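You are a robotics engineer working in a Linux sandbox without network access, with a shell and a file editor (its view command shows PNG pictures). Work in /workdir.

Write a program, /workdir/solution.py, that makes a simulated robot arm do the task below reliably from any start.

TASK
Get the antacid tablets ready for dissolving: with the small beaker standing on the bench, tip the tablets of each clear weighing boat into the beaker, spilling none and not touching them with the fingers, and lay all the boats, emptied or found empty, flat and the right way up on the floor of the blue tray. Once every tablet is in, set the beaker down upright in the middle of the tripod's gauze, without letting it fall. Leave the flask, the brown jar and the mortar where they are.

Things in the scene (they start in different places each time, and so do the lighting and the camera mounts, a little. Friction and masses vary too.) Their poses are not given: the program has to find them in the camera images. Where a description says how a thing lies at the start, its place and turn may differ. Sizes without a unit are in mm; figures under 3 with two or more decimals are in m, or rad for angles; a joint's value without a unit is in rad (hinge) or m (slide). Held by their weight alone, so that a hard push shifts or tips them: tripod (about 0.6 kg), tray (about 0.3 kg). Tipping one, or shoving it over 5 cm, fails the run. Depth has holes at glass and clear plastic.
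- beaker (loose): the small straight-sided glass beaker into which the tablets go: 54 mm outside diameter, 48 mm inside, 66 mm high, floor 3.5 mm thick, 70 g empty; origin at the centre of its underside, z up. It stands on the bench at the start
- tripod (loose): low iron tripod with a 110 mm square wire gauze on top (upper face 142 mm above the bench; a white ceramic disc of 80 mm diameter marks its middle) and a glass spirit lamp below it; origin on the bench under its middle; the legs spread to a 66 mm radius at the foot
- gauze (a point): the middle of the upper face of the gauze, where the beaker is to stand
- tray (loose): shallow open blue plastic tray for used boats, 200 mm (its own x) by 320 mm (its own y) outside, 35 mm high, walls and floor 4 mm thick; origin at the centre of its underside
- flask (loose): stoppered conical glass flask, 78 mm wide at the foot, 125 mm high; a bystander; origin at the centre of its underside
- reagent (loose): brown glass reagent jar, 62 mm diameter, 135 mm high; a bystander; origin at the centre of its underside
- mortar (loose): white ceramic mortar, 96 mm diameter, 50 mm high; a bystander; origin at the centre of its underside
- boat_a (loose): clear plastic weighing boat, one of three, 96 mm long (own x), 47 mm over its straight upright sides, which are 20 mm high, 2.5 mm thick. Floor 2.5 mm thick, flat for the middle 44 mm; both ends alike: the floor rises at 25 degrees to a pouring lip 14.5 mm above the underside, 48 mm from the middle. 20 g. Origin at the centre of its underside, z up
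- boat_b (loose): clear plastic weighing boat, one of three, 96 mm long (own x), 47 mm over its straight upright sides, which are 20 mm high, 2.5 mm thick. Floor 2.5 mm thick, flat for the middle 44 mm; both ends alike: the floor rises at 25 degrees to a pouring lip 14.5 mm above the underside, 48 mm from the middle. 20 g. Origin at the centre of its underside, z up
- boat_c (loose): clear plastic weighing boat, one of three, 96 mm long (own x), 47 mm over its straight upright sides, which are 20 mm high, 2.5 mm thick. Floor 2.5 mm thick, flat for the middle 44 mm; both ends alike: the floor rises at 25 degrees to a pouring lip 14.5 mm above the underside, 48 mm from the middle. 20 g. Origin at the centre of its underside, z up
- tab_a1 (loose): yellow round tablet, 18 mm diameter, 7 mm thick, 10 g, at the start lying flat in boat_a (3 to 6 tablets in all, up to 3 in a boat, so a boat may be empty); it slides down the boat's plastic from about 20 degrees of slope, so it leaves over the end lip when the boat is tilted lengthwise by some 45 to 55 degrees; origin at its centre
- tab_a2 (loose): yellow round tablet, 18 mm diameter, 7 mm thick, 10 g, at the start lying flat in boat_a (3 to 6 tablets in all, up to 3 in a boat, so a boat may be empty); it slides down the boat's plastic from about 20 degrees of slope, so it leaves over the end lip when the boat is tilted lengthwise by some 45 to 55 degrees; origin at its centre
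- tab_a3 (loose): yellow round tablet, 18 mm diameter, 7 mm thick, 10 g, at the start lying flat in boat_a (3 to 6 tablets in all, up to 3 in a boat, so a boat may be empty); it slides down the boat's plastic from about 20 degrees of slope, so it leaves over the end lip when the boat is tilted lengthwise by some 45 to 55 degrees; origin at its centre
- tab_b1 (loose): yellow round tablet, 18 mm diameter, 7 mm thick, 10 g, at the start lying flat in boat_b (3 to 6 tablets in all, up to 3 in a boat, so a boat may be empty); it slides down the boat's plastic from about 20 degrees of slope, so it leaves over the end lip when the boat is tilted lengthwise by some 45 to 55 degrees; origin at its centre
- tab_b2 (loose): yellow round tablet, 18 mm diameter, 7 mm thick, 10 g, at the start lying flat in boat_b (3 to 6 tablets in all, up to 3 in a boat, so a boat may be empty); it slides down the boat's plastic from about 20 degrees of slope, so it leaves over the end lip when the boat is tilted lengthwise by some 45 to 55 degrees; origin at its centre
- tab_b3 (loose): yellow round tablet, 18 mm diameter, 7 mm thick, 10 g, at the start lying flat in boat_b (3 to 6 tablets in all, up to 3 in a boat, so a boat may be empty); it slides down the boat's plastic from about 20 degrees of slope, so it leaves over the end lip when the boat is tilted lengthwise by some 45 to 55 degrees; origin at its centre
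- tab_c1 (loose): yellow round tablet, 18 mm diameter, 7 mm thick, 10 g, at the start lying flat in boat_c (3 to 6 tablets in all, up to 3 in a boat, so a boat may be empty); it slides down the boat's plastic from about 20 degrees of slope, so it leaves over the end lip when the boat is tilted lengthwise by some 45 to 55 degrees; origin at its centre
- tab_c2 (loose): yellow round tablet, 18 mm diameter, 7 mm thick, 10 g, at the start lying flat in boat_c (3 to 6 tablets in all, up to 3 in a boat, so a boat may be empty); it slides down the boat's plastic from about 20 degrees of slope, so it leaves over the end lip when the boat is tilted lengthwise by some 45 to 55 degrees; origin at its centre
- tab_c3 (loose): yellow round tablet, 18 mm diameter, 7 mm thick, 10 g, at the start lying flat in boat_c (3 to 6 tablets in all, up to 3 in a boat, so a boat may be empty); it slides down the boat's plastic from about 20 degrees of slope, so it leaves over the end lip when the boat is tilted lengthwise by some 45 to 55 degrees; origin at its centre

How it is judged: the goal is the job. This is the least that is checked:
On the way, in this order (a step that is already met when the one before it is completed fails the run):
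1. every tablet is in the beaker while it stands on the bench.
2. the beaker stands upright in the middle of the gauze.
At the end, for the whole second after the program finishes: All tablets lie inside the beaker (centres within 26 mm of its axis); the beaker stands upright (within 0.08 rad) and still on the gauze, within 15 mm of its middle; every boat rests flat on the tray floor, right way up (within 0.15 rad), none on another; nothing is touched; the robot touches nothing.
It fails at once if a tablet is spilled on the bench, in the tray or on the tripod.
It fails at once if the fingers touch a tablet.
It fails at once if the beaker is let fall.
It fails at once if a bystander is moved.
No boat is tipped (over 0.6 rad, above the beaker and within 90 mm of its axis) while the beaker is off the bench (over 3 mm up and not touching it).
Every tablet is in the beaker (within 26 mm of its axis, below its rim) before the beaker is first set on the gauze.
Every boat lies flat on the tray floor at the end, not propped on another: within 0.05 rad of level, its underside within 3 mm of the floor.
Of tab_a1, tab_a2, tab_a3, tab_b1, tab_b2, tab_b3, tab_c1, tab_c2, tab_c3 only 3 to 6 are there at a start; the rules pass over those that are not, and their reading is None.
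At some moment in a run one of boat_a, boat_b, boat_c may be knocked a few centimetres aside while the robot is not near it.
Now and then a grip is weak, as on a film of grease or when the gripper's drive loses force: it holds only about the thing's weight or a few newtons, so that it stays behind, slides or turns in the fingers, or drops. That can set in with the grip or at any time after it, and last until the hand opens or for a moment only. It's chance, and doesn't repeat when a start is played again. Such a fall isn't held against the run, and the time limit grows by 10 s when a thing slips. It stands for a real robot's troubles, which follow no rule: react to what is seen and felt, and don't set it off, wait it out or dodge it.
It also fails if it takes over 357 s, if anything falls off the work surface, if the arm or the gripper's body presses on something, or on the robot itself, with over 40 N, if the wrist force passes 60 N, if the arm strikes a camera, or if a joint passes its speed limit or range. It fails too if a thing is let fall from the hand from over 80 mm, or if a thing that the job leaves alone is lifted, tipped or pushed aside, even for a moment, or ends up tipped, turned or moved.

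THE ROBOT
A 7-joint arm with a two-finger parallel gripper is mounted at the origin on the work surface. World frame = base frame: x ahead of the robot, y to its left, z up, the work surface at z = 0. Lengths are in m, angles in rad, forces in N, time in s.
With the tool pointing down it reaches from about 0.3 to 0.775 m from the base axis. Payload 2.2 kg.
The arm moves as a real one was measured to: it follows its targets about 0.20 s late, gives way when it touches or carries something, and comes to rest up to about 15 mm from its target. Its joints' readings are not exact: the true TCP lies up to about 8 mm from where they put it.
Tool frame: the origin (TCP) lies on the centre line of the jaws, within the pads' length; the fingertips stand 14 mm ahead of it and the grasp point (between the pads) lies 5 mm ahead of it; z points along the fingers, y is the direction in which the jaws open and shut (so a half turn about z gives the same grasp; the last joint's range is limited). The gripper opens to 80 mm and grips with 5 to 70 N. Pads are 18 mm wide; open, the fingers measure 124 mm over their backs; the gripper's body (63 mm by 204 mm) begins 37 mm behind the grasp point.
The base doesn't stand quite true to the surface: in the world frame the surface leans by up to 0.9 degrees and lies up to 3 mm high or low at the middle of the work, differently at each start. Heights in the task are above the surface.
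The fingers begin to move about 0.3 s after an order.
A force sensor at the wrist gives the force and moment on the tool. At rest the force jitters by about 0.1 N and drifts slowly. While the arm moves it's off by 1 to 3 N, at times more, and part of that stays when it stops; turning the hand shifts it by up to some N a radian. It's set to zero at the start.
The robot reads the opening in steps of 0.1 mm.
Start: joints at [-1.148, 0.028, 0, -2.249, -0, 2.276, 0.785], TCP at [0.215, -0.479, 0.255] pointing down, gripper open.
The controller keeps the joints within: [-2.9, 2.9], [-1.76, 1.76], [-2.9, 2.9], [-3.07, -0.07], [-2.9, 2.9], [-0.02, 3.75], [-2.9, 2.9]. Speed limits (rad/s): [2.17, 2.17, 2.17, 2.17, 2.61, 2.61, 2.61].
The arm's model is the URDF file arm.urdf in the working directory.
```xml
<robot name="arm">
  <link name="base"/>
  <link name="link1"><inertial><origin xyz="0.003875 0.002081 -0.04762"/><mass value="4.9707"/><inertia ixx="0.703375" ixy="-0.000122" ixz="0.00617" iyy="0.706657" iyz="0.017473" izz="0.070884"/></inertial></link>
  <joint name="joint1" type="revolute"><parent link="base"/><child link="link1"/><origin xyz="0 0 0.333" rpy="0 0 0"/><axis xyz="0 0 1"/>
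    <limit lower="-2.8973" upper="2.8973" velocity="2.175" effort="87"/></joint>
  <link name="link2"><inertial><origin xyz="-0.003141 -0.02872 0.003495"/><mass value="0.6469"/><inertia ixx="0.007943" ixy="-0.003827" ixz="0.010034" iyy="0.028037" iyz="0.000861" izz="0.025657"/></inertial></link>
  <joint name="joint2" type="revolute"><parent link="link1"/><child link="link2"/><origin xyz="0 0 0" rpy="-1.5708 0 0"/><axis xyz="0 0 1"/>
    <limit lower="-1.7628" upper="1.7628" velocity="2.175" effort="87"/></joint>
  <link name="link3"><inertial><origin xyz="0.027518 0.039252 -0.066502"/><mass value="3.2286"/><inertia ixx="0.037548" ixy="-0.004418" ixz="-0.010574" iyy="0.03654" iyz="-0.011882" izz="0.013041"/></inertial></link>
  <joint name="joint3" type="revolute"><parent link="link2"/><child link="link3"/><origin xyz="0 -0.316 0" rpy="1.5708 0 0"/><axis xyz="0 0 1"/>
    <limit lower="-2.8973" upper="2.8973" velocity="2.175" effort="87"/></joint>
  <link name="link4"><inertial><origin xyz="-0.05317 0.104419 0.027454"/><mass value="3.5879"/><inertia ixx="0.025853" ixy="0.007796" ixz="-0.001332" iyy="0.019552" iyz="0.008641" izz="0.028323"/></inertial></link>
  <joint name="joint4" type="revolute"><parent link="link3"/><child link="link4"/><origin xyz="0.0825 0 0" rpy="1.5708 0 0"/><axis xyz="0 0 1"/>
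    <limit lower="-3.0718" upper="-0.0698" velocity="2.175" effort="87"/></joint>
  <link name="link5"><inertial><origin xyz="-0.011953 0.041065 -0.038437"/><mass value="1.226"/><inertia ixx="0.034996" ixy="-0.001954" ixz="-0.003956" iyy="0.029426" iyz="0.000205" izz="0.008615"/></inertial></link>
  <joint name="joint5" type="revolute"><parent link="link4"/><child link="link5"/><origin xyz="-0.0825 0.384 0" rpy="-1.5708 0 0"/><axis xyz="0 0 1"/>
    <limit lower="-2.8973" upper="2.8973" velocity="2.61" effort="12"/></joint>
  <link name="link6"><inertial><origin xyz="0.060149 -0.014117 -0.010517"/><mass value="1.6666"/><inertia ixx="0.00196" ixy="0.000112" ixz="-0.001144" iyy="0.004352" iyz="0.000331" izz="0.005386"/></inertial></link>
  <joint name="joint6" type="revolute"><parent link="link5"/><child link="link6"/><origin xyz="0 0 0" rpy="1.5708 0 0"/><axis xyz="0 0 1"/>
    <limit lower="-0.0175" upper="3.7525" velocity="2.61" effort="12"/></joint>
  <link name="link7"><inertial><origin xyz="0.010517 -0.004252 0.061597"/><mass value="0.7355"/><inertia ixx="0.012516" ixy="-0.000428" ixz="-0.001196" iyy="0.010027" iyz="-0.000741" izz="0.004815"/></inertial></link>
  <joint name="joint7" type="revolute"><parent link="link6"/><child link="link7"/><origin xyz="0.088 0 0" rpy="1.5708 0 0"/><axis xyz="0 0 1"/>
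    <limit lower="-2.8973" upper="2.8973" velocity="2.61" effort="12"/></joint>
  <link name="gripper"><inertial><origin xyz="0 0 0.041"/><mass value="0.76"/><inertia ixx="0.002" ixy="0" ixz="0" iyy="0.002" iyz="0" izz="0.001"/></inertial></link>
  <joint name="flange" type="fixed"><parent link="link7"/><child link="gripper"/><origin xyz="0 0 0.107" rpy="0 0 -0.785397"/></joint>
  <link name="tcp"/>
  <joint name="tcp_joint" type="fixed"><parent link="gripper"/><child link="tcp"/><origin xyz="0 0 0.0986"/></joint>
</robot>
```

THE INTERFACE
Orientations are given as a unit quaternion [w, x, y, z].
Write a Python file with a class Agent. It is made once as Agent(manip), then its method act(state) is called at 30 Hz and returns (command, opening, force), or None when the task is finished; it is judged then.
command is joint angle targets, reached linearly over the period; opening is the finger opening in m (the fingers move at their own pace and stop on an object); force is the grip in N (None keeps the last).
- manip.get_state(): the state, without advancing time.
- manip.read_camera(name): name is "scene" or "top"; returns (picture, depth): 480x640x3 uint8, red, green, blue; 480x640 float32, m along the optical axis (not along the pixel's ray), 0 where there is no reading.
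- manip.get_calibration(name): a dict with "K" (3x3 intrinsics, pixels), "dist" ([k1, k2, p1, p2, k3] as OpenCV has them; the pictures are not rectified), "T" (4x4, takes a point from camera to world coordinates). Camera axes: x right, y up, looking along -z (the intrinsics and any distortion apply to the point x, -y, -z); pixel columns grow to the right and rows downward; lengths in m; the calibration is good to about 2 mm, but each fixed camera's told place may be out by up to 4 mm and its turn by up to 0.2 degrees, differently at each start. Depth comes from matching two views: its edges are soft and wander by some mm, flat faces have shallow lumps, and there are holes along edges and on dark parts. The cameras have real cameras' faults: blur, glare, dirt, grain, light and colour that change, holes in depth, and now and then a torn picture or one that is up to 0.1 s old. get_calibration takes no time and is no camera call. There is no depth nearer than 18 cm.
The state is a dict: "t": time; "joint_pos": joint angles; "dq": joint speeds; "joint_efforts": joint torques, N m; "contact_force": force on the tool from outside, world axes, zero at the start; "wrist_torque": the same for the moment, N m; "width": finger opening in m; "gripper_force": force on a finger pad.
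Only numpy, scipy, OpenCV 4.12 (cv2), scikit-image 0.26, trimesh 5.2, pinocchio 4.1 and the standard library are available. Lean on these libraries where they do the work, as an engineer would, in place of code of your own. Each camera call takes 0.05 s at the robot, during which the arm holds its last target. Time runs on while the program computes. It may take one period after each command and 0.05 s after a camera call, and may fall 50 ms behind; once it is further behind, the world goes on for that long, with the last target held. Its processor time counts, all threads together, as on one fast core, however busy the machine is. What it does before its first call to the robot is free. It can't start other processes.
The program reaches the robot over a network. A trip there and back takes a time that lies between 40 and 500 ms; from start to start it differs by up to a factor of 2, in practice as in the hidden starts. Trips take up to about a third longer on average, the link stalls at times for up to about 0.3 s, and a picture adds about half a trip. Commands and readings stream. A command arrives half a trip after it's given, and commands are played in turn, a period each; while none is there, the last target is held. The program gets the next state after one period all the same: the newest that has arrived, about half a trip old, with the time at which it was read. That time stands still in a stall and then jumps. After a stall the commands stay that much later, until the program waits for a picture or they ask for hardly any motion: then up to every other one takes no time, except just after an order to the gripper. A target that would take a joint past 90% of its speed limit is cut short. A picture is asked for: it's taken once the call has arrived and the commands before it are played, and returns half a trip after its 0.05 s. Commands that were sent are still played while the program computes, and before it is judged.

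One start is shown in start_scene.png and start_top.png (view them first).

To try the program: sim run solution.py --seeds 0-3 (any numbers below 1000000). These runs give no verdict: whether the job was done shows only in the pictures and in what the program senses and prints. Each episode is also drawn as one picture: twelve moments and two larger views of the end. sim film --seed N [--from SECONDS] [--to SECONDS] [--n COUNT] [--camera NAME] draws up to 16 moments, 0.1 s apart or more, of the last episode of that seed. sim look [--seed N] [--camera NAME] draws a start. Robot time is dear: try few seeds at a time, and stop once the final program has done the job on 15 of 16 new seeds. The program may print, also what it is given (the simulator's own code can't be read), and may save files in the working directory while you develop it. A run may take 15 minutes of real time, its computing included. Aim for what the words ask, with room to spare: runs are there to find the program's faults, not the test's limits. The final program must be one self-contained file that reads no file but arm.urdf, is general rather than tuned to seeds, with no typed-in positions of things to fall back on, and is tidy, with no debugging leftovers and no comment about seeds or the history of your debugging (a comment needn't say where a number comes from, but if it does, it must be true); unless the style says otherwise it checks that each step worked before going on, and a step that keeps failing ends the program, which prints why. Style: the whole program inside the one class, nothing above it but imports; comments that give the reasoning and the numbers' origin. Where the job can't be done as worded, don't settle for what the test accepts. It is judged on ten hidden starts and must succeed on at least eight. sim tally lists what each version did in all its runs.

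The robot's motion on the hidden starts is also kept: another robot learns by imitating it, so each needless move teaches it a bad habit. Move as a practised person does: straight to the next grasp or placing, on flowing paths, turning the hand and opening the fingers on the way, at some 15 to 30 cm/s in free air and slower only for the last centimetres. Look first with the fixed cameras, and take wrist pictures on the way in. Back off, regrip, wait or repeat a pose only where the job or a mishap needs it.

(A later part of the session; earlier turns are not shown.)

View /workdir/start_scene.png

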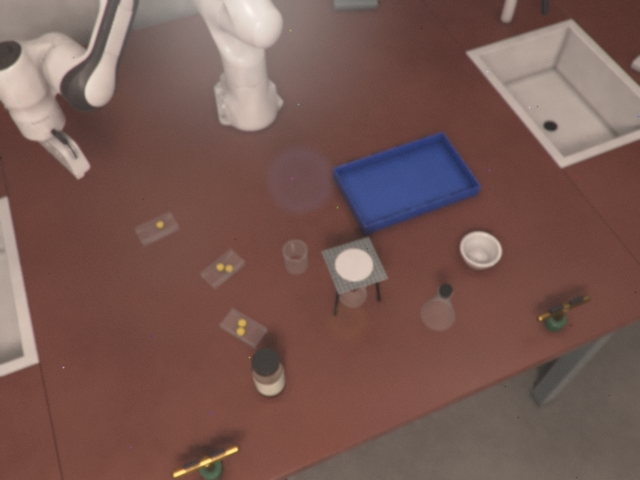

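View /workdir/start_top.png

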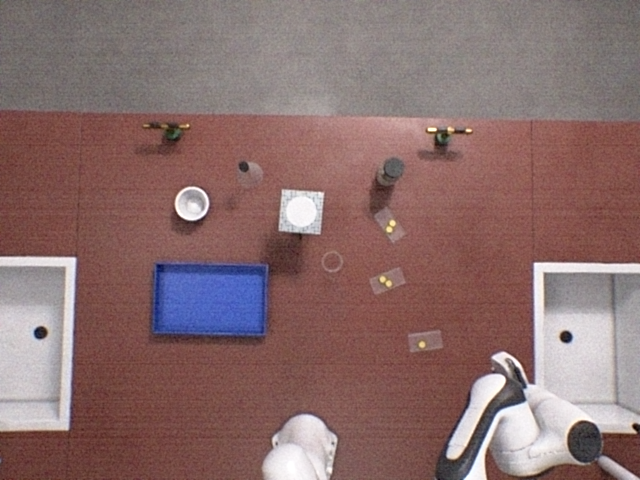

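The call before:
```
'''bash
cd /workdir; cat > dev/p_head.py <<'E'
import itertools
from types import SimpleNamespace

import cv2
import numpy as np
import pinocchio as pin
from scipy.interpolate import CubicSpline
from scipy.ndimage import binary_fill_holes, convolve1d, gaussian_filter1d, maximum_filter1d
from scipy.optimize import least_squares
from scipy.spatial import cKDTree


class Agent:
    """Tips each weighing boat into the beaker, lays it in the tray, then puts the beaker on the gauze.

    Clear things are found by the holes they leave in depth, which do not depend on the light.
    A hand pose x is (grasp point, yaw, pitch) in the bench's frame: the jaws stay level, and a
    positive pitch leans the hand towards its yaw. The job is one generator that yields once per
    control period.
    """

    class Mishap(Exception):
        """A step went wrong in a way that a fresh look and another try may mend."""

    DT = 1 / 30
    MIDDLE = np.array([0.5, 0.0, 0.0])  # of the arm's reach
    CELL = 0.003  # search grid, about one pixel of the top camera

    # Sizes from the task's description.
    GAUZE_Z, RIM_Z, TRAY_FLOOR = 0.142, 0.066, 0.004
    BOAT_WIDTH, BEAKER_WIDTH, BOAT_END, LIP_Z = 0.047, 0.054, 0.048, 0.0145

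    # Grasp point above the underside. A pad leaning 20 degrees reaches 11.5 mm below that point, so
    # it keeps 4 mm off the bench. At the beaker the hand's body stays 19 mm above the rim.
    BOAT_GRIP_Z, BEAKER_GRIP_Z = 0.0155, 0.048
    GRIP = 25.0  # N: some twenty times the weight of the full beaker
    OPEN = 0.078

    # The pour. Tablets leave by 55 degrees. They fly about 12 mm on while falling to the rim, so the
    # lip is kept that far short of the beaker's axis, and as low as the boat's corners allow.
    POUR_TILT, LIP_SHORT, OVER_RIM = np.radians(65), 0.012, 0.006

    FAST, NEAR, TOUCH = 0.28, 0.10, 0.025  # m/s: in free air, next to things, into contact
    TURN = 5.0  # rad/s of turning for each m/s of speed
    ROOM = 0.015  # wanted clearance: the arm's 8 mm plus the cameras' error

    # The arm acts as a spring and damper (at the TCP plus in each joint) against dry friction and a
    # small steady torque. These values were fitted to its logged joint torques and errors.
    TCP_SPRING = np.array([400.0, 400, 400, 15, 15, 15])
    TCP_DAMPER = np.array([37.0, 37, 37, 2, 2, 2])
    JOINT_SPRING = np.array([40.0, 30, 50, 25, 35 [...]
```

        for cost, place, yaw in sorted(options, key=lambda option: option[0]):
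            if best is not None and cost > best.cost - 0.3:
                break
            down = self.hand_for(held, [0, 0, 0], place, yaw)
            room = self.clearance(down, obstacles, held.width + 0.016, held)[0]
            cost += 250 * max(0, self.ROOM - room)
            if room < 0.005 or (best is not None and cost > best.cost):
                continue
            qs = self.reach_from_above(x, down, q)
            if qs is not None and (best is None or cost + 0.3 * qs[-1, 4] ** 2 < best.cost):
                best = SimpleNamespace(cost=cost + 0.3 * qs[-1, 4] ** 2, place=place, yaw=yaw)
        return best

    def tray_spots(self, boat):
        """Three lanes across the tray, filled from the end furthest from the tripod so that no
        boat is carried over another; other spots serve when the tripod or a strayed boat is in the way."""
        to_tray = np.linalg.inv(self.tray)
        far = -np.sign((to_tray @ self.gauze)[1, 3])
        taken = [(to_tray @ b.T)[1, 3] * far for b in self.boats if b is not boat and self.in_tray(b.T[:3, 3])]
        lanes = (0.098, 0.004, -0.09)
        lane = next((y for y in lanes if all(abs(y - t) > 0.06 for t in taken)), lanes[-1])
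        spots = []
        for turn, x, y in itertools.product(np.radians(np.arange(-180, 180, 30)), np.arange(-2, 3) * 0.024,
                                            lane + np.arange(-14, 15) * 0.016):
            c, s = abs(np.cos(turn)), abs(np.sin(turn))
            if abs(x) + 0.048 * c + 0.0235 * s < 0.074 and abs(y) + 0.048 * s + 0.0235 * c < 0.134:
                place = self.carry_points(self.tray, np.array([x, y * far, self.TRAY_FLOOR]))
                spots.append((20 * abs(y - lane) + 8 * abs(x) + 1.2 * s, place, self.yaw_of(self.tray) + turn))
        return spots

    def bench_spots(self, held, x):
        """Bare bench around the hand, nearest first."""
        T = self.hand(x) @ held.T
        spots = []
        for dx, dy in itertools.product(np.arange(-6, 7) * 0.03, repeat=2):
            place = np.array([T[0, 3] + dx, T[1, 3] + dy, 0])
            inside = (np.abs(place - self.MIDDLE)[:2] < [0.2, 0.45]).all()
            if inside and not self.in_tray(place) and np.linalg.norm((place - self.gauze[:3, 3])[:2]) > 0.1:
                spots.append((10 * np.hypot(dx, dy), place, x[3] + (held.sign < 0) * np.pi))
        return spots

    def choose_grasp(self, boat, x, q):
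        """The best grasp from which the boat can be poured, or None if it is hemmed in."""
        grasps = [g for g in self.plain_grasps(boat, boat.T) if g.room > 0.008]
        for g in grasps:
            # Turning counts twice: to the boat, then on to face outwards at the beaker or tray.
            g.cost += 0.25 * abs(g.x[3] - x[3]) + 0.25 * abs(g.x[3] - (g.sign < 0) * np.pi) + 0.2 * (g.sign < 0)
        best = None
        for g in sorted(grasps, key=lambda g: g.cost):
            if best is not None and g.cost > best.cost - 0.9:
                break
            qs = self.reach_from_above(x, g.x, q)
            if qs is None:
                continue
            g.q = qs[-1]
            g.cost += 0.3 * g.q[4] ** 2
            if boat.loaded:
                g.pour = self.choose_pour(self.hold(g.x, g.T, g.sign, boat), g.x, g.q)
                if g.pour is None:
                    continue
                g.cost += g.pour.cost
            if best is None or g.cost < best.cost:
                g.hover = self.hover_for(g.x, g.q, boat, self.obstacles(boat))
                best = g if g.hover else best
        return best

    def choose_pull(self, boat, x, q):
        """For a boat hemmed in by tall things, which the 204 mm body can't straddle: a grip on its
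        very end, leaning far back and askew if need be, and a slide to where a plain grasp fits."""
        obstacles = self.obstacles(boat)
        grasps = self.boat_grasps(boat.T, (0.024, 0.033), (15, 30, 42), (0, -12, 12, -22, 22))
        for g, room in zip(grasps, self.clearance([g.x for g in grasps], obstacles, 0.08)):
            g.room = room
            g.cost = 300 * max(0, self.ROOM - room) + 0.06 * abs(g.skew) + 20 * g.back + 0.2 * abs(g.x[3] - x[3])
        bystanders = obstacles[obstacles[:, 3] > 0]
        for g in sorted(grasps, key=lambda g: g.cost):
            # Closing swings the boat into line with the jaws.
            swung = self.flat(g.x[:3], np.radians(g.skew)) @ self.pose(-g.x[:3]) @ g.T
            held = self.hold(g.x, swung, g.sign, boat)
            if g.room < -0.012 or self.clearance(g.x, bystanders, 0.08, held)[0] < 0.006:
                continue
            qs = self.reach_from_above(x, g.x, q)
            g.hover = None if qs is None else self.hover_for(g.x, qs[-1], boat, obstacles)
            if g.hover is None:
                continue
            for length, turn in itertools.product((0.05, 0.075, 0.1, 0.13), (0, 0.5, -0.5, 1.0, -1.0)):
                slide = -length * self.heading(self.yaw_of(swung) + turn)
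                g.end = self.moved(g.x, slide)
                xs = self.between([g.x, g.end], 0.012)
                if any((np.minimum(room, self.ROOM) < min(room[0], self.ROOM) - 0.003).any() for room in (
                        self.clearance(xs, obstacles, 0.08), self.clearance(xs, obstacles, 0.08, held),
                        self.clearance(xs, bystanders, 0.08, held))):
                    continue
                g.after = self.pose(slide) @ swung
                if (max(p.room for p in self.plain_grasps(boat, g.after)) > self.ROOM + 0.004
                        and self.reach([g.x, g.end], qs[-1]) is not None):
                    return g
        return None

    def choose_beaker_grasp(self, x, q):
        """Across the beaker from above, leaning away from the tripod if that is close, with the
        hand broadside to the scene camera so that the beaker shows beneath it."""
        obstacles = self.obstacles(beaker=False)
        place = self.beaker[:3, 3] + [0, 0, self.BEAKER_GRIP_Z]
        xs = np.array([np.r_[place, yaw, np.radians(lean)] for lean in (0, -12, 12, -24, 24, -34, 34)
                       for turn in np.radians(np.arange(-180, 180, 15)) for yaw in self.hand_yaws(turn, place)])
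        rooms = self.clearance(xs, obstacles, 0.08)
        costs = (200 * np.maximum(0, 0.02 - rooms) + np.abs(xs[:, 4]) + 0.2 * np.abs(xs[:, 3] - x[3])
                 + 0.6 * np.abs(np.sin(xs[:, 3] + 0.3)) + 0.8 * np.maximum(0, xs[:, 4] * np.cos(xs[:, 3])))
        for k in np.argsort(costs):
            qs = self.reach_from_above(x, xs[k], q) if rooms[k] > 0 else None
            if qs is None:
                continue
            held = self.hold(xs[k], self.beaker, 1)
            for yaw in (xs[k, 3], np.round(xs[k, 3] / np.pi) * np.pi):
                over = self.hand_for(held, [0, 0, -0.035], self.gauze[:3, 3], yaw)
                if self.reach_from_above(xs[k], over, qs[-1]) is not None:
                    return SimpleNamespace(x=xs[k], yaw=yaw, room=rooms[k])
        raise RuntimeError("no grasp takes the beaker to the gauze")

    # ------------------------------------------------------------------ moving

    def drive(self, q, v, a):
        """Aim ahead of q by as much as the arm's springs must stretch to move it as planned."""
        J = self.kinematics(q)[1]
        spring = J.T * self.TCP_SPRING @ J + np.diag(self.JOINT_SPRING)
        torque = (pin.rnea(self.model, self.data, q, v, a) - pin.computeGeneralizedGravity(self.model, self.data, q)
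                  + self.ROTOR * a + J.T @ (self.TCP_DAMPER * (J @ v)) + self.JOINT_DAMPER * v
                  + self.FRICTION * np.tanh(v / 0.006) + self.STEADY)
        self.q = q
        self.command = np.clip(q + np.linalg.solve(spring, torque),
                               self.model.lowerPositionLimit + 0.03, self.model.upperPositionLimit - 0.03)

    def trajectory(self, legs):
        """Hand poses and joint angles, one per period, along (pose, speed) legs.

        Averaging over half a second rounds the corners and limits acceleration to about 1 m/s^2,
        at which tablets don't slide. Time is stretched where a joint would pass half its limit.
        """
        xs = np.array([self.x] + [x for x, _ in legs])
        steps = np.diff(xs, axis=0)
        lengths = np.maximum(np.linalg.norm(steps[:, :3], axis=1), np.linalg.norm(steps[:, 3:], axis=1) / self.TURN)
        times = np.r_[0, np.cumsum(lengths / [speed for _, speed in legs] + 1e-4)]
        ticks = np.arange(-8, times[-1] / self.DT + 9) * self.DT
        window = np.hanning(17)
        xs = convolve1d(np.transpose([np.interp(ticks, times, column) for column in xs.T]),
                        window / window.sum(), axis=0, mode="nearest")
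        qs = self.solve(xs, self.q)
        if qs is None:
            raise self.Mishap("the arm can't follow the path")
        haste = (np.abs(np.diff(qs, axis=0)) / (0.5 * self.model.velocityLimit * self.DT)).max(1)
        stretch = gaussian_filter1d(maximum_filter1d(np.maximum(haste, 1), 9), 3)
        clock = np.r_[0, np.cumsum(stretch)]
        return CubicSpline(clock, np.c_[xs, qs])(np.linspace(0, clock[-1], int(round(clock[-1])) + 1))

    def play(self, path):
        v = np.gradient(path[:, 5:], self.DT, axis=0)
        v[-1] = 0
        a = np.gradient(v, self.DT, axis=0)
        a[-1] = 0
        for k in range(1, len(path)):
            self.x = path[k, :5]
            self.drive(path[k, 5:], v[k], a[k])
            yield k

    def move(self, legs, until=None, closing=False):
        """Follow the legs, braking along them if until() comes true or something goes wrong.

        With closing, the fingers get their order 0.3 s before the end, as they are that slow to start.
        """
        path = self.trajectory(legs)
        calm = np.array(self.state["contact_force"])
        for k in self.play(path):
            if closing and k >= len(path) - 9:
                self.opening = 0.0
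            yield
            trouble = self.grip_trouble()
            if np.linalg.norm(self.state["contact_force"] - calm) > 22:
                trouble = "the hand ran into something"
            if trouble or (until and until()):
                slowing = k + np.r_[0, np.cumsum(np.linspace(1, 0, 7 if trouble else 3))]
                yield from self.play(CubicSpline(np.arange(len(path)), path)(np.minimum(slowing, len(path) - 1)))
                if trouble:
                    raise self.Mishap(trouble)
                return True
        return False

    def wait(self, seconds, until):
        for _ in range(int(seconds / self.DT)):
            if until():
                return True
            yield
        return False

    def still(self):
        return np.abs(self.state["dq"]).max() < 0.02

    def arrived(self):
        return self.still() and np.linalg.norm(self.where()[:3, 3] - self.x[:3]) < 0.008

    def fast(self, xs):
        return [(x, self.FAST) for x in xs]

    def gentle(self, x, towards):
        """The pose 20 mm from x on the way to another: where speed changes next to a thing."""
        return x + (towards - x) * min(1, 0.02 / max(np.linalg.norm((towards - x)[:3]), 1e-6))

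    def departure(self, obstacles):
        """Legs that take the hand clear of where it is, if it is down among things."""
        if self.x[2] > 0.06 and self.clearance(self.x, obstacles, self.state["width"], self.held)[0] > 0.012:
            return [(self.x, self.FAST)]
        out = self.way_out(self.x, obstacles, self.state["width"], self.held)
        return [(self.gentle(self.x, out), self.NEAR), (out, self.FAST)]
E
cat > dev/p_job.py <<'E'

    # ------------------------------------------------------------------ the grip

    def grip_trouble(self):
        if self.held is None:
            return None
        if self.state["width"] < self.held.width - 0.008:
            return "the load slipped out of the fingers"
        return None

    def order_fingers(self, opening):
        """Send an order, so that the fingers work while the next move is planned."""
        self.opening = opening
        yield

    def confirm_grip(self, width, slack=0.004):
        """Wait until the fingers have stopped, and check that they stopped on the thing."""
        widths = []

        def stopped():
            widths.append((self.state["t"], self.state["width"]))
            earlier = [w for t, w in widths if t < self.state["t"] - 0.06]
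            squeezing = self.state["gripper_force"] > 0.5 * self.force or self.state["width"] < width + slack
            return squeezing and earlier and abs(earlier[-1] - self.state["width"]) < 0.0003
        yield from self.wait(2.5, stopped)
        if abs(self.state["width"] - width) > slack:
            raise self.Mishap(f"the fingers closed to {1000 * self.state['width']:.0f} mm")

    def measured(self):
        """The hand pose that the joints report."""
        T = self.where()
        yaw = self.x[3] + self.wrap(np.arctan2(T[0, 1], -T[1, 1]) - self.x[3])
        return np.r_[T[:3, 3], yaw, np.arctan2(-T[2, 0], -T[2, 2])]

    def set_down(self, legs, down):
        """Follow the legs, then sink to the pose down and on, until the load is felt to stand."""
        forces = []

        def touched():
            # The sensor is off by some N after a move, so a touch is a rise over the last moments.
            if self.where()[2, 3] > down[2] + 0.03:
                return False
            forces.append(self.state["contact_force"][2])
            return len(forces) > 3 and min(forces[-2:]) > np.median(forces[-20:]) + 3.0
        legs = legs + [(self.moved(down, [0, 0, 0.02]), self.FAST), (self.moved(down, [0, 0, 0.007]), 0.06),
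                       (self.moved(down, [0, 0, -0.009]), self.TOUCH)]
        felt = (yield from self.move(legs, touched)) or (yield from self.wait(0.7, touched))
        self.held = None
        self.opening = self.state["width"] + 0.016
        if felt:
            # Take the load off the arm's springs, or the hand would lurch down as it lets go.
            rest = self.x.copy()
            rest[2] = max(self.x[2], self.where()[2, 3])
            qs = self.solve([rest], self.q)
            for q in np.linspace(self.q, self.q if qs is None else qs[0], 5)[1:]:
                self.drive(q, np.zeros(7), np.zeros(7))
                yield
            self.x = self.x if qs is None else rest
        else:
            yield
        return felt

    def await_release(self):
        if not (yield from self.wait(2.5, lambda: self.state["width"] > self.opening - 0.004)):
            raise RuntimeError("the fingers don't open")

    # ------------------------------------------------------------------ keeping track

    def survey(self):
        shots = {name: self.grab(name, 2) for name in self.cams}

        def views():
            return [self.view(name, *shot) for name, shot in shots.items()]
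        self.level_bench(shots)
        self.shift_cameras(self.coarse_gap(views()))
        seen = views()
        self.gauze, gauze_fit = self.find_gauze(seen)
        self.tray, tray_fit = self.find_tray(seen)
        bystanders = self.find_bystanders(seen)
        self.bystanders = [(place, radius) for place, radius, _ in bystanders]
        self.map_fixtures(bystanders)
        self.beaker = None
        boats = self.find_boats(seen, 3)
        beaker, beaker_fit = self.find_beaker(seen, boats)
        if len(boats) < 3 or min(gauze_fit, tray_fit) < 0.3 or beaker_fit < 0.45:
            raise self.Mishap("not everything is in sight")
        # What the cameras still disagree by, measured on the two boats nearest the beaker.
        things = [(self.beaker_parts, beaker)] + [(self.boat_parts, T) for T in boats]
        gaps = []
        for T in sorted(boats, key=lambda T: np.linalg.norm((T - beaker)[:2, 3]))[:2]:
            others = [thing for thing in things if thing[1] is not T]
            top, scene = (self.fit_standing([v], self.boat_parts, T, others)[0] for v in seen)
            gaps.append((scene - top)[:2, 3])
        self.shift_cameras(np.mean(gaps, 0))
        seen = views()
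        self.beaker = self.fit_standing(seen, self.beaker_parts, beaker, things[1:], turns=False)[0]
        self.boats = [SimpleNamespace(T=T, loaded=self.has_tablets(seen, T) is not False, sure=True)
                      for T in boats]

    def known_things(self, without):
        return [(self.beaker_parts, self.beaker)] + [
            (self.boat_parts, b.T) for b in self.boats if b is not without]

    def hand_shape(self):
        """The hand as one more known thing, padded for its uncertain place."""
        return (np.array([self.box(centre, np.add(half, 0.003))
                          for centre, half in self.hand_boxes(self.state["width"])]), self.where())

    def relocate(self, views):
        """Search afresh for all boats and the beaker, after a knock, a drop or a doubt."""
        self.beaker = None
        found = self.find_boats(views, 3)
        beaker, quality = self.find_beaker(views, found)
        self.beaker = beaker
        if len(found) < 3 or quality < 0.45:
            return False
        self.boats = [SimpleNamespace(T=T, sure=True, loaded=self.has_tablets(views, T)) for T in found]
        for boat in self.boats:
            if boat.loaded is None:
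                boat.loaded = not self.in_tray(boat.T[:3, 3])
        return True

    def check_boats(self, views, target=None):
        """Refit the target and any boat just put down, and see that the rest lie where they were.
        False if one is gone from its place, or the target can't be made out."""
        for boat in self.boats:
            others = self.known_things(boat) + [self.hand_shape()]
            clues = [self.evidence(v, self.boat_parts, boat.T, others) for v in views]
            if self.shown(clues, self.boat_parts, boat.T) < (0.25 if boat is target else 0.5):
                if boat is target:
                    return False
                continue
            if boat is target or not boat.sure or self.overlap(clues, self.boat_parts, boat.T) < 0.65:
                T, quality = self.fit_standing(views, self.boat_parts, boat.T, others)
                self.note("check", quality, (T - boat.T)[:2, 3])
                if quality < 0.6:
                    return False
                boat.T, boat.sure = T, True
                if self.in_tray(T[:3, 3]):
                    boat.loaded = bool(self.has_tablets(views, T))
        return True

    def in_place(self, boat):
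        """Empty, on the tray's floor short of its walls, and overlapping no other boat."""
        rim = self.carry_points(boat.T, self.boat_rim)
        inside = (np.abs(self.carry_points(np.linalg.inv(self.tray), rim)[:, :2]) < [0.1, 0.16]).all()
        apart = all((np.abs(self.carry_points(np.linalg.inv(b.T), rim)[:, :2]) > [0.045, 0.02]).any(1).all()
                    for b in self.boats if b is not boat)
        return inside and apart and not boat.loaded

    def measure_hold(self, held):
        """Fit the held boat in both cameras, the same that placed the beaker, so that neither the
        arm's errors nor the cameras' own come between lip and beaker. Returns the boat's shift
        from where it was thought to be (along, across, up, pitch) and the quality of the fit."""
        views = self.look()
        yield from self.wait(0.1, lambda: False)
        hand = self.where()
        T = hand @ held.T
        others = self.known_things(held.boat) + [self.hand_shape()]
        clues = [self.evidence(v, self.boat_parts, T, others, pad=16) for v in views]
        lip = np.array([0.04, 0, 0.01])

        def place(x):
            return T @ self.flat(lip + x[:3], 0, x[3]) @ self.pose(-lip)
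        x, quality = self.fit(clues, self.boat_parts, place, [0.001, 0.001, 0.0015, 0.02], blurs=(4, 2, 1))
        self.note("hold", quality, x, views, clues, T, place(x))
        held.T = np.linalg.inv(hand) @ T @ self.pose(x[:3])
        return x, quality

    # ------------------------------------------------------------------ the job

    def approach(self, boat, grasp):
        """Go to the hover, look once more (the boat may have been knocked), and close on the boat."""
        obstacles = self.obstacles()
        legs = self.departure(obstacles)
        legs += self.fast(self.route(legs[-1][0], grasp.hover.x, obstacles, self.OPEN))
        if np.linalg.norm((self.x - grasp.hover.x) * [1, 1, 1, 0.1, 0.1]) > 0.03:
            yield from self.move(legs, self.open_when_clear)
        self.opening = self.OPEN
        before = boat.T
        views = self.look([grasp.hover.camera])
        if not self.check_boats(views, boat):
            views += self.look([name for name in self.cams if name != grasp.hover.camera])
            if not self.check_boats(views, boat):
                raise self.Mishap("a boat is not where it was")
        shift = boat.T @ np.linalg.inv(before)
        if np.abs(self.carry_points(boat.T, self.boat_rim) - self.carry_points(before, self.boat_rim)).max() > 0.006:
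            self.report("the boat has moved")
            return False
        grasp.T = shift @ grasp.T
        grasp.x = np.r_[self.carry_points(shift, grasp.x[:3]), grasp.x[3] + self.yaw_of(shift), grasp.x[4]]
        entry = grasp.hover.entry
        yield from self.move([(entry, self.FAST), (self.gentle(grasp.x, entry), 0.2), (grasp.x, 0.06)], closing=True)
        return True

    def open_when_clear(self):
        """Open fully on the way, once the fingers are above the tray's wall. Never ends a move."""
        if self.x[2] > 0.05:
            self.opening = self.OPEN
        return False

    def pull_out(self, boat, grasp):
        self.force = 8.0  # light, so that a swinging boat can't shove what it meets
        if (yield from self.approach(boat, grasp)):
            yield from self.confirm_grip(self.BOAT_WIDTH + 0.008, slack=0.014)
            yield from self.move([(self.moved(grasp.end, [0, 0, 0.002]), self.NEAR)])
            boat.T, boat.sure = grasp.after, False
            yield from self.order_fingers(self.OPEN)
            self.report("pulled a boat clear")

    def empty_boat(self, boat, grasp):
        self.force = self.GRIP
        if not (yield from self.approach(boat, grasp)):
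            return
        held = self.hold(grasp.x, grasp.T, grasp.sign, boat)
        x, q = (grasp.pour.x, grasp.pour.q) if boat.loaded else (self.x, self.q)
        spot = self.choose_spot(held, x, q, self.tray_spots(boat))
        if spot is None:
            raise self.Mishap("there is no room in the tray")
        yield from self.confirm_grip(self.BOAT_WIDTH)
        # The jaws have centred the boat; along it and in height it is where the arm came to rest.
        x = self.measured()
        self.note("grasp", x - grasp.x, self.state["contact_force"], self.state["width"])
        self.held = held = self.hold(x, grasp.T, grasp.sign, boat)
        held.T[1, 3] = 0
        obstacles = self.obstacles(boat)
        legs = self.departure(obstacles)
        if boat.loaded:
            start = self.pour_poses(held, grasp.pour.yaw)[0]
            yield from self.move(legs + self.fast(self.route(legs[-1][0], start, obstacles, held.width, held)))
            shift, quality = yield from self.measure_hold(held)
            if quality < 0.5 or abs(shift[3]) > 0.2 or abs(shift[2]) > 0.01:
                raise self.Mishap("the boat has shifted in the fingers")
            xs = self.pour_poses(held, grasp.pour.yaw)
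            # Slowest where the tablets leave, so that they drop rather than fly.
            legs = [(x, np.radians(32 if k < 7 else 20) / self.TURN) for k, x in enumerate(xs)][1:]
            yield from self.move(legs)
            self.note("poured")
            yield from self.wait(0.2, lambda: False)
            boat.loaded = False
            legs = self.fast([self.moved(xs[9], [0, 0, 0.015])])
        down = self.hand_for(held, [0, 0, 0], spot.place, spot.yaw)
        above = self.way_out(down, obstacles, held.width, held)
        legs += self.fast(self.route(legs[-1][0], above, obstacles, held.width, held))
        felt = yield from self.set_down(legs, down)
        self.note("set", felt, self.measured() - down)
        boat.T, boat.sure = self.hand(down) @ held.T, False
        boat.T = self.flat(spot.place, self.yaw_of(boat.T))
        self.report("a boat is in the tray")

    def next_boat(self, waiting):
        """Deal with one boat: the nearest that can be grasped, or else free one that can't."""
        waiting = sorted(waiting, key=lambda b: np.linalg.norm(b.T[:2, 3] - self.x[:2]))
        for choose, deal in ((self.choose_grasp, self.empty_boat), (self.choose_pull, self.pull_out)):
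            for boat in waiting:
                grasp = choose(boat, self.x, self.q)
                if grasp is not None:
                    self.note("plan", grasp)
                    yield from self.await_release()
                    yield from deal(boat, grasp)
                    return
        raise RuntimeError("the hand can't get at a boat without striking something")

    def lift_beaker(self):
        """Put the beaker on the gauze, unless the look on the way in shows a boat still to be done."""
        self.force = self.GRIP
        grasp = self.choose_beaker_grasp(self.x, self.q)
        self.note("plan", grasp)
        entry = self.moved(grasp.x, -0.07 * self.hand(grasp.x)[:3, 2])
        obstacles = self.obstacles()
        yield from self.await_release()
        legs = self.departure(obstacles)
        yield from self.move(legs + self.fast(self.route(legs[-1][0], entry, obstacles, self.OPEN)), self.open_when_clear)
        self.opening = 0.08
        views = self.look()
        if not self.check_boats(views):
            raise self.Mishap("a boat is not where it was")
        if not all(map(self.in_place, self.boats)):
            return False
        yield from self.move([(self.gentle(grasp.x, entry), 0.15), (grasp.x, 0.06)], closing=True)
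        yield from self.confirm_grip(self.BEAKER_WIDTH)
        self.held = held = self.hold(self.measured(), self.beaker, 1)
        held.T[1, 3] = 0
        obstacles = self.obstacles(beaker=False)
        over = self.hand_for(held, [0, 0, -0.035], self.gauze[:3, 3], grasp.yaw)
        legs = self.departure(obstacles) if self.x[2] < 0.06 else []
        yield from self.move(legs + self.fast(self.route(legs[-1][0], over, obstacles, held.width, held)))
        views = self.look(["scene"])
        self.note("beaker", views, self.where() @ held.T)
        down = self.hand_for(held, [0, 0, 0], self.gauze[:3, 3], grasp.yaw)
        felt = yield from self.set_down([], down)
        self.note("set", felt, self.measured() - down)
        yield from self.await_release()
        up = self.moved(self.x, -0.06 * self.hand(self.x)[:3, 2])
        yield from self.move([(self.gentle(self.x, up), self.NEAR), (up, self.FAST),
                              (self.moved(up, [-0.08, 0, 0.02]), self.FAST)])
        views = self.look()
        T, quality = self.fit_standing(views, self.beaker_parts, self.gauze, [self.hand_shape()], turns=False)
        self.note("end", quality, (T - self.gauze)[:2, 3], views)
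        return True

    def note(self, *what):
        pass

    def job(self):
        self.survey()
        self.x = np.zeros(5)
        self.x = self.measured()
        while True:
            try:
                waiting = [boat for boat in self.boats if not self.in_place(boat)]
                if waiting:
                    yield from self.next_boat(waiting)
                elif (yield from self.lift_beaker()):
                    return
            except self.Mishap as why:
                self.report(str(why))
                yield from self.wait(2, lambda: False)
                return
E
python3 - <<'E'
s=open('dev/p_vision.py').read()
s=s.replace("            self.dbg.append(round(float(score[cell]),2))\n","")
s=s.replace('''    def fit_standing(''','''    def shown(self, clues, parts, T):
        """The share of a thing's outline that the better of the views can see."""
        shares = []
        for c in clues:
            model = self.outline(c.cam, parts, T, c.box) > 0.5
            edge = self.grow(model, 1) & ~model
            shares.append((edge & c.weight).sum() / max(edge.sum(), 1))
        return max(shares)

    def has_tablets(self, views, T):
        """Whether a level boat holds tablets, or None if no view shows its floor.

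        A tablet is an island of depth among the boat's holes, and it is yellow. Glare can take
        away either sign, so one is enough. It covers some 30 pixels.
        """
        floor = self.box([0, 0, 0.007], [0.03, 0.019, 0.002])[None]
        answer = None
        for v in views:
            clue = self.evidence(v, self.boat_parts, T)
            crop = np.s_[clue.box[1]:clue.box[3], clue.box[0]:clue.box[2]]
            inside = self.outline(v.cam, floor, T, clue.box) > 0.5
            yellow = v.rgb[crop][..., 1] - v.rgb[crop][..., 2]
            yellow = yellow > 25 + max(0, np.percentile(yellow[inside], 30))
            for sign in (~v.hole[crop], yellow):
                solid = cv2.morphologyEx((sign & inside & clue.weight).astype(np.uint8), cv2.MORPH_OPEN,
                                         np.ones((3, 3), np.uint8))
                if solid.sum() >= 12:
                    return True
            if clue.weight[inside].mean() > 0.9:
                answer = False
        return answer

    def fit_standing(''')
open('dev/p_vision.py','w').write(s)
E
cat dev/p_head.py dev/p_vision.py dev/p_plan.py dev/p_job.py > solution.py; mkdir dev/old; mv dev/p_*.py dev/old
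cat > dev/off.py <<'E'
# offline dry run: survey on saved pictures, then plan the whole job with an ideal arm
import sys,pickle,time,numpy as np
sys.path.insert(0,'.');from solution import Agent
np.set_printoptions(precision=2,suppress=True,linewidth=200)
class M:
    def __init__(s,d): s.d=d;s.i={'top':0,'scene':0}
    def get_calibration(s,n): return s.d['cal'][n]
    def read_camera(s,n): s.i[n]+=1; return s.d[n][(s.i[n]-1)%len(s.d[n])]
class A(Agent):
    def look(s,*a,**k): return []
    def check_boats(s,*a,**k): return True
    def measure_hold(s,h):
        return np.zeros(4),1
        yield
    def measure_beaker(s,h):
        return
        yield
    def check_beaker(s,*a,**k): return True
    def fit_standing(s,v,p,T,*a,**k): return (T,1) if not v else Agent.fit_standing(s,v,p,T,*a,**k)
    def report(s,t):
        if 'in the tray' not in t or 'room' in t: s.out.append(t)
    def confirm_grip(s,w,slack=0):
        s.state['width']=s.w=w
        yield
    def note(s,k,*a):
        if k=='plan':
            g=a[0];s.out.append('[%s r%d'%(('b%d l%d k%d s%d'%(g.back*1e3,g.lean,g.skew,g.sign)) if hasattr(g,'back') else 'beaker %.1f %.1f'%tuple(g.x[3:]),g.room*1e3)+(' see%.1f'%g.hover.seen if hasattr(g,'hover') else '')+(' pour%d r%d v%.1f'%(np.degrees(g.pour.yaw),g.pour.room*1e3,min(g.pour.shares.values())) if hasattr(g,'pour') else '')+']')
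seeds=[int(x) for x in sys.argv[1:]] or range(42)
for i in seeds:
    d=pickle.load(open(f'data/s{i}.pkl','rb'));a=A(M(d));a.out=[];st=dict(d['st']);a.w=.08;n=0;ts=[];Q=[];room=[1,1,1];zmax=0
    while True:
        t=time.process_time();r=a.act(st);ts.append(time.process_time()-t)
        if r is None:break
        if n==0: a.out.append(''.join('LE'[not b.loaded] for b in a.boats))
        n+=1;a.w=max(a.w,r[1]) if r[1]>0 else min(a.w,.06);st=dict(st,t=n/30,joint_pos=a.q,dq=np.zeros(7),width=a.w);Q.append(a.q)
        if n%2==0:
            ob=a.obstacles(beaker=False)[:sum(len(p) for p,_ in a.fixtures)];room[0]=min(room[0],a.clearance(a.x,ob[ob[:,3]>=0],a.w)[0]);room[1]=min(room[1],a.arm_clearance([a.q]))
            if a.held is not None and a.held.boat and a.held.boat.loaded: zmax=max(zmax,a.x[2])
    Q=np.array(Q);ts=np.array(ts)
    print(i,'%.0fs'%(n/30),'cpu',ts[ts>.15],'room %d %d z%d'%(room[0]*1e3,room[1]*1e3,zmax*1e3),'q5 %.1f q3 %.1f q6 %.1f'%(abs(Q[:,4]).max(),abs(Q[:,2]).max(),Q[:,5].max()),'\n     ',*a.out)
E
OMP_NUM_THREADS=1 python3 dev/off.py
```

```text
0 52s cpu [0.76] room 18 59 z132 q5 1.3 q3 1.5 q6 3.3 
      [b12 l10 k0 s1 r40 see0.7 pour-6 r21 v1.0] ELL [b12 l20 k0 s1 r24 see0.5 pour-26 r18 v1.0] [b12 l0 k0 s1 r40 see0.5] [beaker -0.3 0.0 r24]
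1 53s cpu [0.71] room 19 65 z141 q5 0.5 q3 0.7 q6 3.4 
      [b12 l20 k0 s1 r40 see0.8 pour43 r22 v0.8] LLL [b22 l10 k0 s1 r40 see0.9 pour43 r19 v0.9] [b12 l20 k0 s1 r40 see0.7 pour43 r22 v0.8] [beaker 1.0 0.0 r35]
2 57s cpu [0.62 0.17] room 16 51 z170 q5 1.2 q3 1.3 q6 3.3 
      [b22 l20 k0 s1 r40 see0.9 pour27 r30 v0.8] LLL [b22 l20 k0 s1 r40 see1.0 pour27 r30 v0.8] [b33 l15 k-22 s-1 r16 see0.1] pulled a boat clear [b22 l20 k0 s1 r40 see0.5 pour27 r30 v0.8] [beaker -0.3 -0.2 r27]
3 50s cpu [0.53] room 29 61 z132 q5 1.0 q3 1.2 q6 3.3 
      [b12 l10 k0 s1 r40 see1.0 pour-3 r40 v1.0] LLL [b12 l10 k0 s1 r40 see0.7 pour-43 r40 v1.0] [b12 l20 k0 s1 r40 see0.7 pour-23 r40 v1.0] [beaker -0.3 0.0 r28]
4 54s cpu [0.61] room 28 85 z132 q5 1.0 q3 1.2 q6 3.3 
      [b12 l20 k0 s1 r38 see0.9 pour-42 r40 v1.0] LLL [b12 l20 k0 s1 r40 see0.9 pour-2 r40 v1.0] [b12 l20 k0 s1 r40 see0.7 pour-42 r40 v1.0] [beaker -0.3 0.0 r40]
5 54s cpu [0.58] room 17 68 z200 q5 1.0 q3 1.0 q6 3.4 
      [b12 l0 k0 s1 r40 see0.6] ELL [b12 l20 k0 s1 r40 see0.6 pour-44 r32 v1.0] [b22 l20 k0 s1 r17 see0.5 pour-44 r40 v1.0] [beaker -0.3 0.0 r23]
6 52s cpu [0.55] room 28 64 z140 q5 1.0 q3 1.0 q6 3.2 
      [b12 l20 k0 s1 r39 see0.9 pour20 r40 v1.0] LLL [b12 l20 k0 s1 r15 see0.9 pour20 r40 v1.0] [b12 l20 k0 s1 r30 see1.0 pour-39 r39 v1.0] [beaker -0.3 0.0 r40]
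7 49s cpu [0.51] room 19 64 z132 q5 0.6 q3 1.1 q6 3.3 
      [b12 l20 k0 s1 r40 see0.8 pour-60 r22 v1.0] LLL [b12 l10 k0 s1 r22 see0.8 pour-40 r29 v1.0] [b12 l20 k0 s1 r40 see0.7 pour19 r40 v0.8] [beaker -0.3 0.0 r40]
8 6s cpu [0.79] room 40 158 z15 q5 0.5 q3 0.3 q6 2.7 
      [b12 l20 k0 s1 r40 see1.0 pour-44 r40 v1.0] LLL the arm can't follow the path
9 58s cpu [0.75] room 11 87 z132 q5 2.0 q3 1.2 q6 3.4 
      [b12 l20 k0 s1 r40 see1.0 pour0 r38 v1.0] LLL [b12 l20 k0 s1 r40 see0.8 pour-19 r20 v1.0] [b12 l20 k0 s1 r40 see0.5 pour0 r38 v1.0] [beaker 0.0 0.0 r36]
10 50s cpu [0.55] room 25 90 z132 q5 0.8 q3 1.0 q6 3.1 
      [b12 l20 k0 s1 r40 see0.8 pour36 r40 v1.0] LLL [b12 l20 k0 s1 r40 see0.7 pour-43 r25 v1.0] [b12 l20 k0 s1 r40 see1.0 pour-43 r25 v1.0] [beaker -0.3 0.0 r40]
11 53s cpu [0.69] room 22 80 z132 q5 0.9 q3 1.0 q6 3.2 
      [b12 l20 k0 s1 r40 see0.8 pour36 r24 v0.9] LLL [b12 l20 k0 s1 r40 see0.6 pour36 r24 v0.9] [b12 l20 k0 s1 r40 see0.8 pour36 r24 v0.9] [beaker 0.8 0.0 r22]
12 58s cpu [0.58] room 17 56 z200 q5 1.2 q3 2.3 q6 3.4 
      [b22 l20 k0 s1 r40 see0.9 pour-27 r17 v1.0] LLL [b32 l10 k0 s1 r14 see0.8 pour-27 r18 v1.0] [b22 l20 k0 s1 r40 see1.0 pour-27 r17 v1.0] [beaker 2.4 0.4 r25]
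13 16s cpu [0.52] room 40 139 z15 q5 1.9 q3 0.2 q6 3.1 
      [b12 l0 k0 s1 r11 see0.5] ELL [b32 l20 k0 s1 r13 see1.0 pour-54 r35 v1.0] the arm can't follow the path
14 53s cpu [0.52] room 24 84 z200 q5 1.0 q3 1.3 q6 3.3 
      [b12 l20 k0 s1 r40 see0.6 pour-50 r32 v1.0] LLL [b12 l20 k0 s1 r32 see0.9 pour-30 r31 v1.0] [b12 l20 k0 s1 r40 see1.0 pour-30 r31 v1.0] [beaker -0.3 0.0 r26]
15 48s cpu [0.53] room 29 95 z132 q5 0.6 q3 1.1 q6 3.4 
      [b12 l0 k0 s1 r20 see0.9] ELL [b12 l20 k0 s-1 r40 see1.0 pour148 r40 v1.0] [b12 l20 k0 s1 r40 see0.9 pour-31 r40 v1.0] [beaker -0.3 0.0 r19]
16 48s cpu [0.56] room 19 90 z132 q5 0.7 q3 1.1 q6 3.3 
      [b12 l20 k0 s1 r25 see0.8 pour0 r25 v1.0] LEL [b12 l20 k0 s1 r40 see0.5 pour0 r25 v1.0] [b12 l0 k0 s1 r40 see0.5] [beaker 0.0 0.0 r20]
17 56s cpu [0.8] room 27 99 z132 q5 0.8 q3 1.5 q6 3.3 
      [b12 l10 k0 s1 r40 see0.8 pour18 r40 v1.0] LLL [b12 l20 k0 s1 r34 see0.9 pour-41 r40 v1.0] [b12 l20 k0 s1 r40 see0.9 pour-41 r40 v1.0] [beaker 2.9 0.0 r33]
18 6s cpu [0.56] room 40 140 z15 q5 0.5 q3 0.3 q6 2.7 
      [b12 l20 k0 s1 r40 see0.9 pour-26 r21 v1.0] LLL the arm can't follow the path
19 54s cpu [0.57] room 29 126 z141 q5 1.2 q3 1.7 q6 3.2 
      [b22 l20 k0 s1 r40 see1.0 pour29 r40 v0.8] LLL [b12 l10 k0 s1 r35 see0.7 pour29 r40 v0.9] [b22 l20 k0 s1 r40 see1.0 pour29 r40 v0.8] [beaker 2.9 0.0 r40]
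20 55s cpu [0.51] room 22 92 z141 q5 1.1 q3 0.7 q6 3.5 
      [b12 l20 k0 s1 r40 see0.9 pour-2 r40 v1.0] LLL [b22 l20 k0 s1 r21 see0.5 pour-2 r40 v1.0] [b12 l20 k0 s1 r40 see1.0 pour-2 r40 v1.0] [beaker -0.3 0.0 r30]
21 50s cpu [0.52] room 26 85 z140 q5 0.8 q3 1.2 q6 3.4 
      [b12 l20 k0 s1 r40 see0.8 pour-49 r30 v1.0] LLL [b12 l20 k0 s1 r40 see1.0 pour-29 r32 v1.0] [b12 l20 k0 s1 r39 see0.8 pour-49 r30 v1.0] [beaker -0.3 0.0 r27]
22 5s cpu [0.72] room 40 156 z0 q5 0.1 q3 0.2 q6 3.0 
      [b12 l10 k0 s1 r40 see1.0 pour-21 r23 v1.0] ELL there is no room in the tray
23 60s cpu [0.56] room 17 74 z151 q5 0.9 q3 1.8 q6 3.4 
      [b22 l20 k0 s1 r40 see0.8 pour26 r19 v0.9] LLL [b32 l10 k0 s1 r40 see1.0 pour6 r19 v1.0] [b24 l30 k-22 s-1 r17 see0.7] pulled a boat clear [b22 l20 k0 s1 r40 see0.6 pour26 r19 v0.9] [beaker -0.0 -0.4 r22]
24 45s cpu [0.59] room 20 85 z140 q5 0.9 q3 1.1 q6 3.4 
      [b12 l20 k0 s1 r30 see0.6 pour-45 r40 v1.0] ELL [b12 l20 k0 s1 r40 see0.9 pour-45 r40 v1.0] [b12 l0 k0 s1 r40 see0.5] [beaker -0.3 0.0 r38]
25 46s cpu [0.54] room 29 114 z132 q5 0.3 q3 0.9 q6 3.4 
      [b12 l0 k0 s1 r40 see0.9] LLE [b12 l20 k0 s1 r25 see0.6 pour-25 r40 v1.0] [b12 l20 k0 s1 r40 see1.0 pour-25 r40 v1.0] [beaker -0.3 0.0 r40]
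26 56s cpu [0.54] room 23 104 z132 q5 1.0 q3 1.2 q6 3.2 
      [b12 l10 k0 s1 r40 see0.9 pour-70 r40 v0.9] LLL [b12 l20 k0 s1 r29 see0.8 pour29 r40 v0.9] [b33 l42 k0 s1 r15 see1.0] pulled a boat clear [b12 l20 k0 s1 r33 see0.8 pour29 r40 v0.9] [beaker -0.3 0.0 r40]
27 62s cpu [0.59] room 19 55 z200 q5 1.1 q3 2.1 q6 3.4 
      [b32 l20 k0 s1 r40 see1.0 pour-10 r22 v1.0] LLL [b22 l20 k0 s1 r18 see1.0 pour-30 r22 v1.0] [b22 l20 k0 s1 r40 see1.0 pour-30 r22 v1.0] [beaker 2.6 0.4 r25]
28 50s cpu [0.53] room 21 66 z141 q5 1.1 q3 0.6 q6 3.2 
      [b22 l10 k0 s1 r30 see0.7 pour-48 r22 v1.0] LLL [b22 l10 k0 s1 r40 see0.8 pour-48 r22 v1.0] [b12 l20 k0 s1 r40 see0.5 pour-28 r26 v1.0] [beaker -0.5 0.0 r24]
29 59s cpu [0.52] room 18 55 z151 q5 1.1 q3 1.5 q6 3.3 
      [b12 l20 k0 s1 r24 see1.0 pour-38 r40 v1.0] LLL [b32 l20 k0 s1 r18 see0.9 pour-38 r40 v1.0] [b12 l20 k0 s-1 r40 see0.8 pour121 r29 v1.0] [beaker -0.5 0.0 r20]
30 46s cpu [0.68] room 29 70 z132 q5 0.7 q3 0.4 q6 3.0 
      [b12 l10 k0 s1 r40 see0.7 pour24 r40 v1.0] ELL [b12 l10 k0 s1 r12 see0.5 pour24 r40 v1.0] [b12 l0 k0 s1 r40 see0.5] [beaker -0.3 0.0 r40]
Giving up: the hand can't get at a boat without striking something
31 30s cpu [0.65] room 18 57 z200 q5 0.6 q3 0.9 q6 3.3 
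      [b12 l20 k0 s1 r24 see0.8 pour-81 r33 v1.0] LLL [b12 l10 k0 s1 r40 see0.9 pour-81 r18 v0.9]
32 47s cpu [0.66] room 29 124 z132 q5 0.7 q3 1.1 q6 3.1 
      [b12 l0 k0 s1 r38 see1.0] LEL [b12 l20 k0 s1 r24 see0.9 pour26 r40 v0.8] [b12 l20 k0 s1 r40 see1.0 pour26 r40 v0.8] [beaker 2.9 0.0 r40]
33 58s cpu [0.54] room 29 59 z132 q5 0.8 q3 1.4 q6 3.3 
      [b12 l10 k0 s1 r40 see0.9 pour-41 r29 v1.0] LLL [b12 l20 k0 s1 r40 see0.6 pour-41 r40 v1.0] [b12 l20 k0 s1 r40 see0.9 pour-41 r40 v1.0] [beaker -0.3 0.0 r40]
34 55s cpu [0.55] room 29 112 z132 q5 0.9 q3 1.4 q6 3.3 
      [b12 l20 k0 s1 r25 see0.8 pour-25 r40 v1.0] LLL [b12 l20 k0 s1 r24 see0.9 pour-25 r40 v1.0] [b12 l20 k0 s1 r40 see0.8 pour-25 r40 v1.0] [beaker 2.9 0.0 r24]
35 49s cpu [0.67] room 18 84 z139 q5 1.5 q3 1.0 q6 3.3 
      [b12 l20 k0 s1 r40 see0.8 pour-30 r18 v1.0] ELL [b12 l20 k0 s-1 r40 see0.9 pour129 r23 v1.0] [b12 l0 k0 s-1 r40 see0.7] [beaker 2.9 0.2 r21]
36 15s cpu [0.54] room 40 91 z132 q5 0.8 q3 1.0 q6 3.1 
      [b12 l20 k0 s1 r40 see1.0 pour25 r40 v0.9] LLL [b12 l10 k0 s1 r40 see0.9 pour-34 r40 v1.0] the arm can't follow the path
37 57s cpu [0.75] room 29 64 z200 q5 0.7 q3 1.0 q6 3.3 
      [b12 l20 k0 s1 r40 see1.0 pour-29 r40 v1.0] LLL [b12 l20 k0 s1 r29 see0.6 pour10 r29 v1.0] [b12 l20 k0 s1 r40 see0.8 pour10 r29 v1.0] [beaker -0.3 0.0 r37]
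38 59s cpu [0.75] room 20 84 z132 q5 1.2 q3 1.1 q6 3.3 
      [b12 l20 k0 s1 r26 see1.0 pour-45 r20 v1.0] LLL [b12 l20 k0 s1 r31 see0.9 pour-25 r22 v1.0] [b12 l20 k0 s1 r40 see0.6 pour-25 r22 v1.0] [beaker -0.3 -0.2 r29]
39 49s cpu [0.6] room 16 60 z132 q5 0.5 q3 1.0 q6 3.2 
      [b12 l20 k0 s1 r40 see0.8 pour-28 r16 v1.0] LLL [b12 l10 k0 s1 r27 see0.7 pour-8 r18 v1.0] [b12 l10 k0 s1 r40 see0.6 pour-8 r18 v1.0] [beaker -0.3 0.0 r29]
40 56s cpu [0.77] room 21 59 z200 q5 1.5 q3 2.4 q6 3.3 
      [b12 l10 k0 s1 r31 see0.5 pour-46 r40 v1.0] LLL [b12 l20 k0 s1 r40 see0.9 pour-26 r40 v1.0] [b12 l20 k0 s1 r38 see0.5 pour-26 r40 v1.0] [beaker -0.3 0.0 r40]
41 56s cpu [0.59] room 15 86 z141 q5 0.8 q3 1.1 q6 3.6 
      [b12 l20 k0 s1 r40 see0.8 pour-44 r40 v1.0] LLL [b22 l20 k0 s1 r40 see1.0 pour-44 r40 v1.0] [b24 l42 k-22 s1 r15 see0.6] pulled a boat clear [b12 l20 k0 s1 r38 see0.5 pour35 r21 v0.9] [beaker -0.5 0.0 r21]
```

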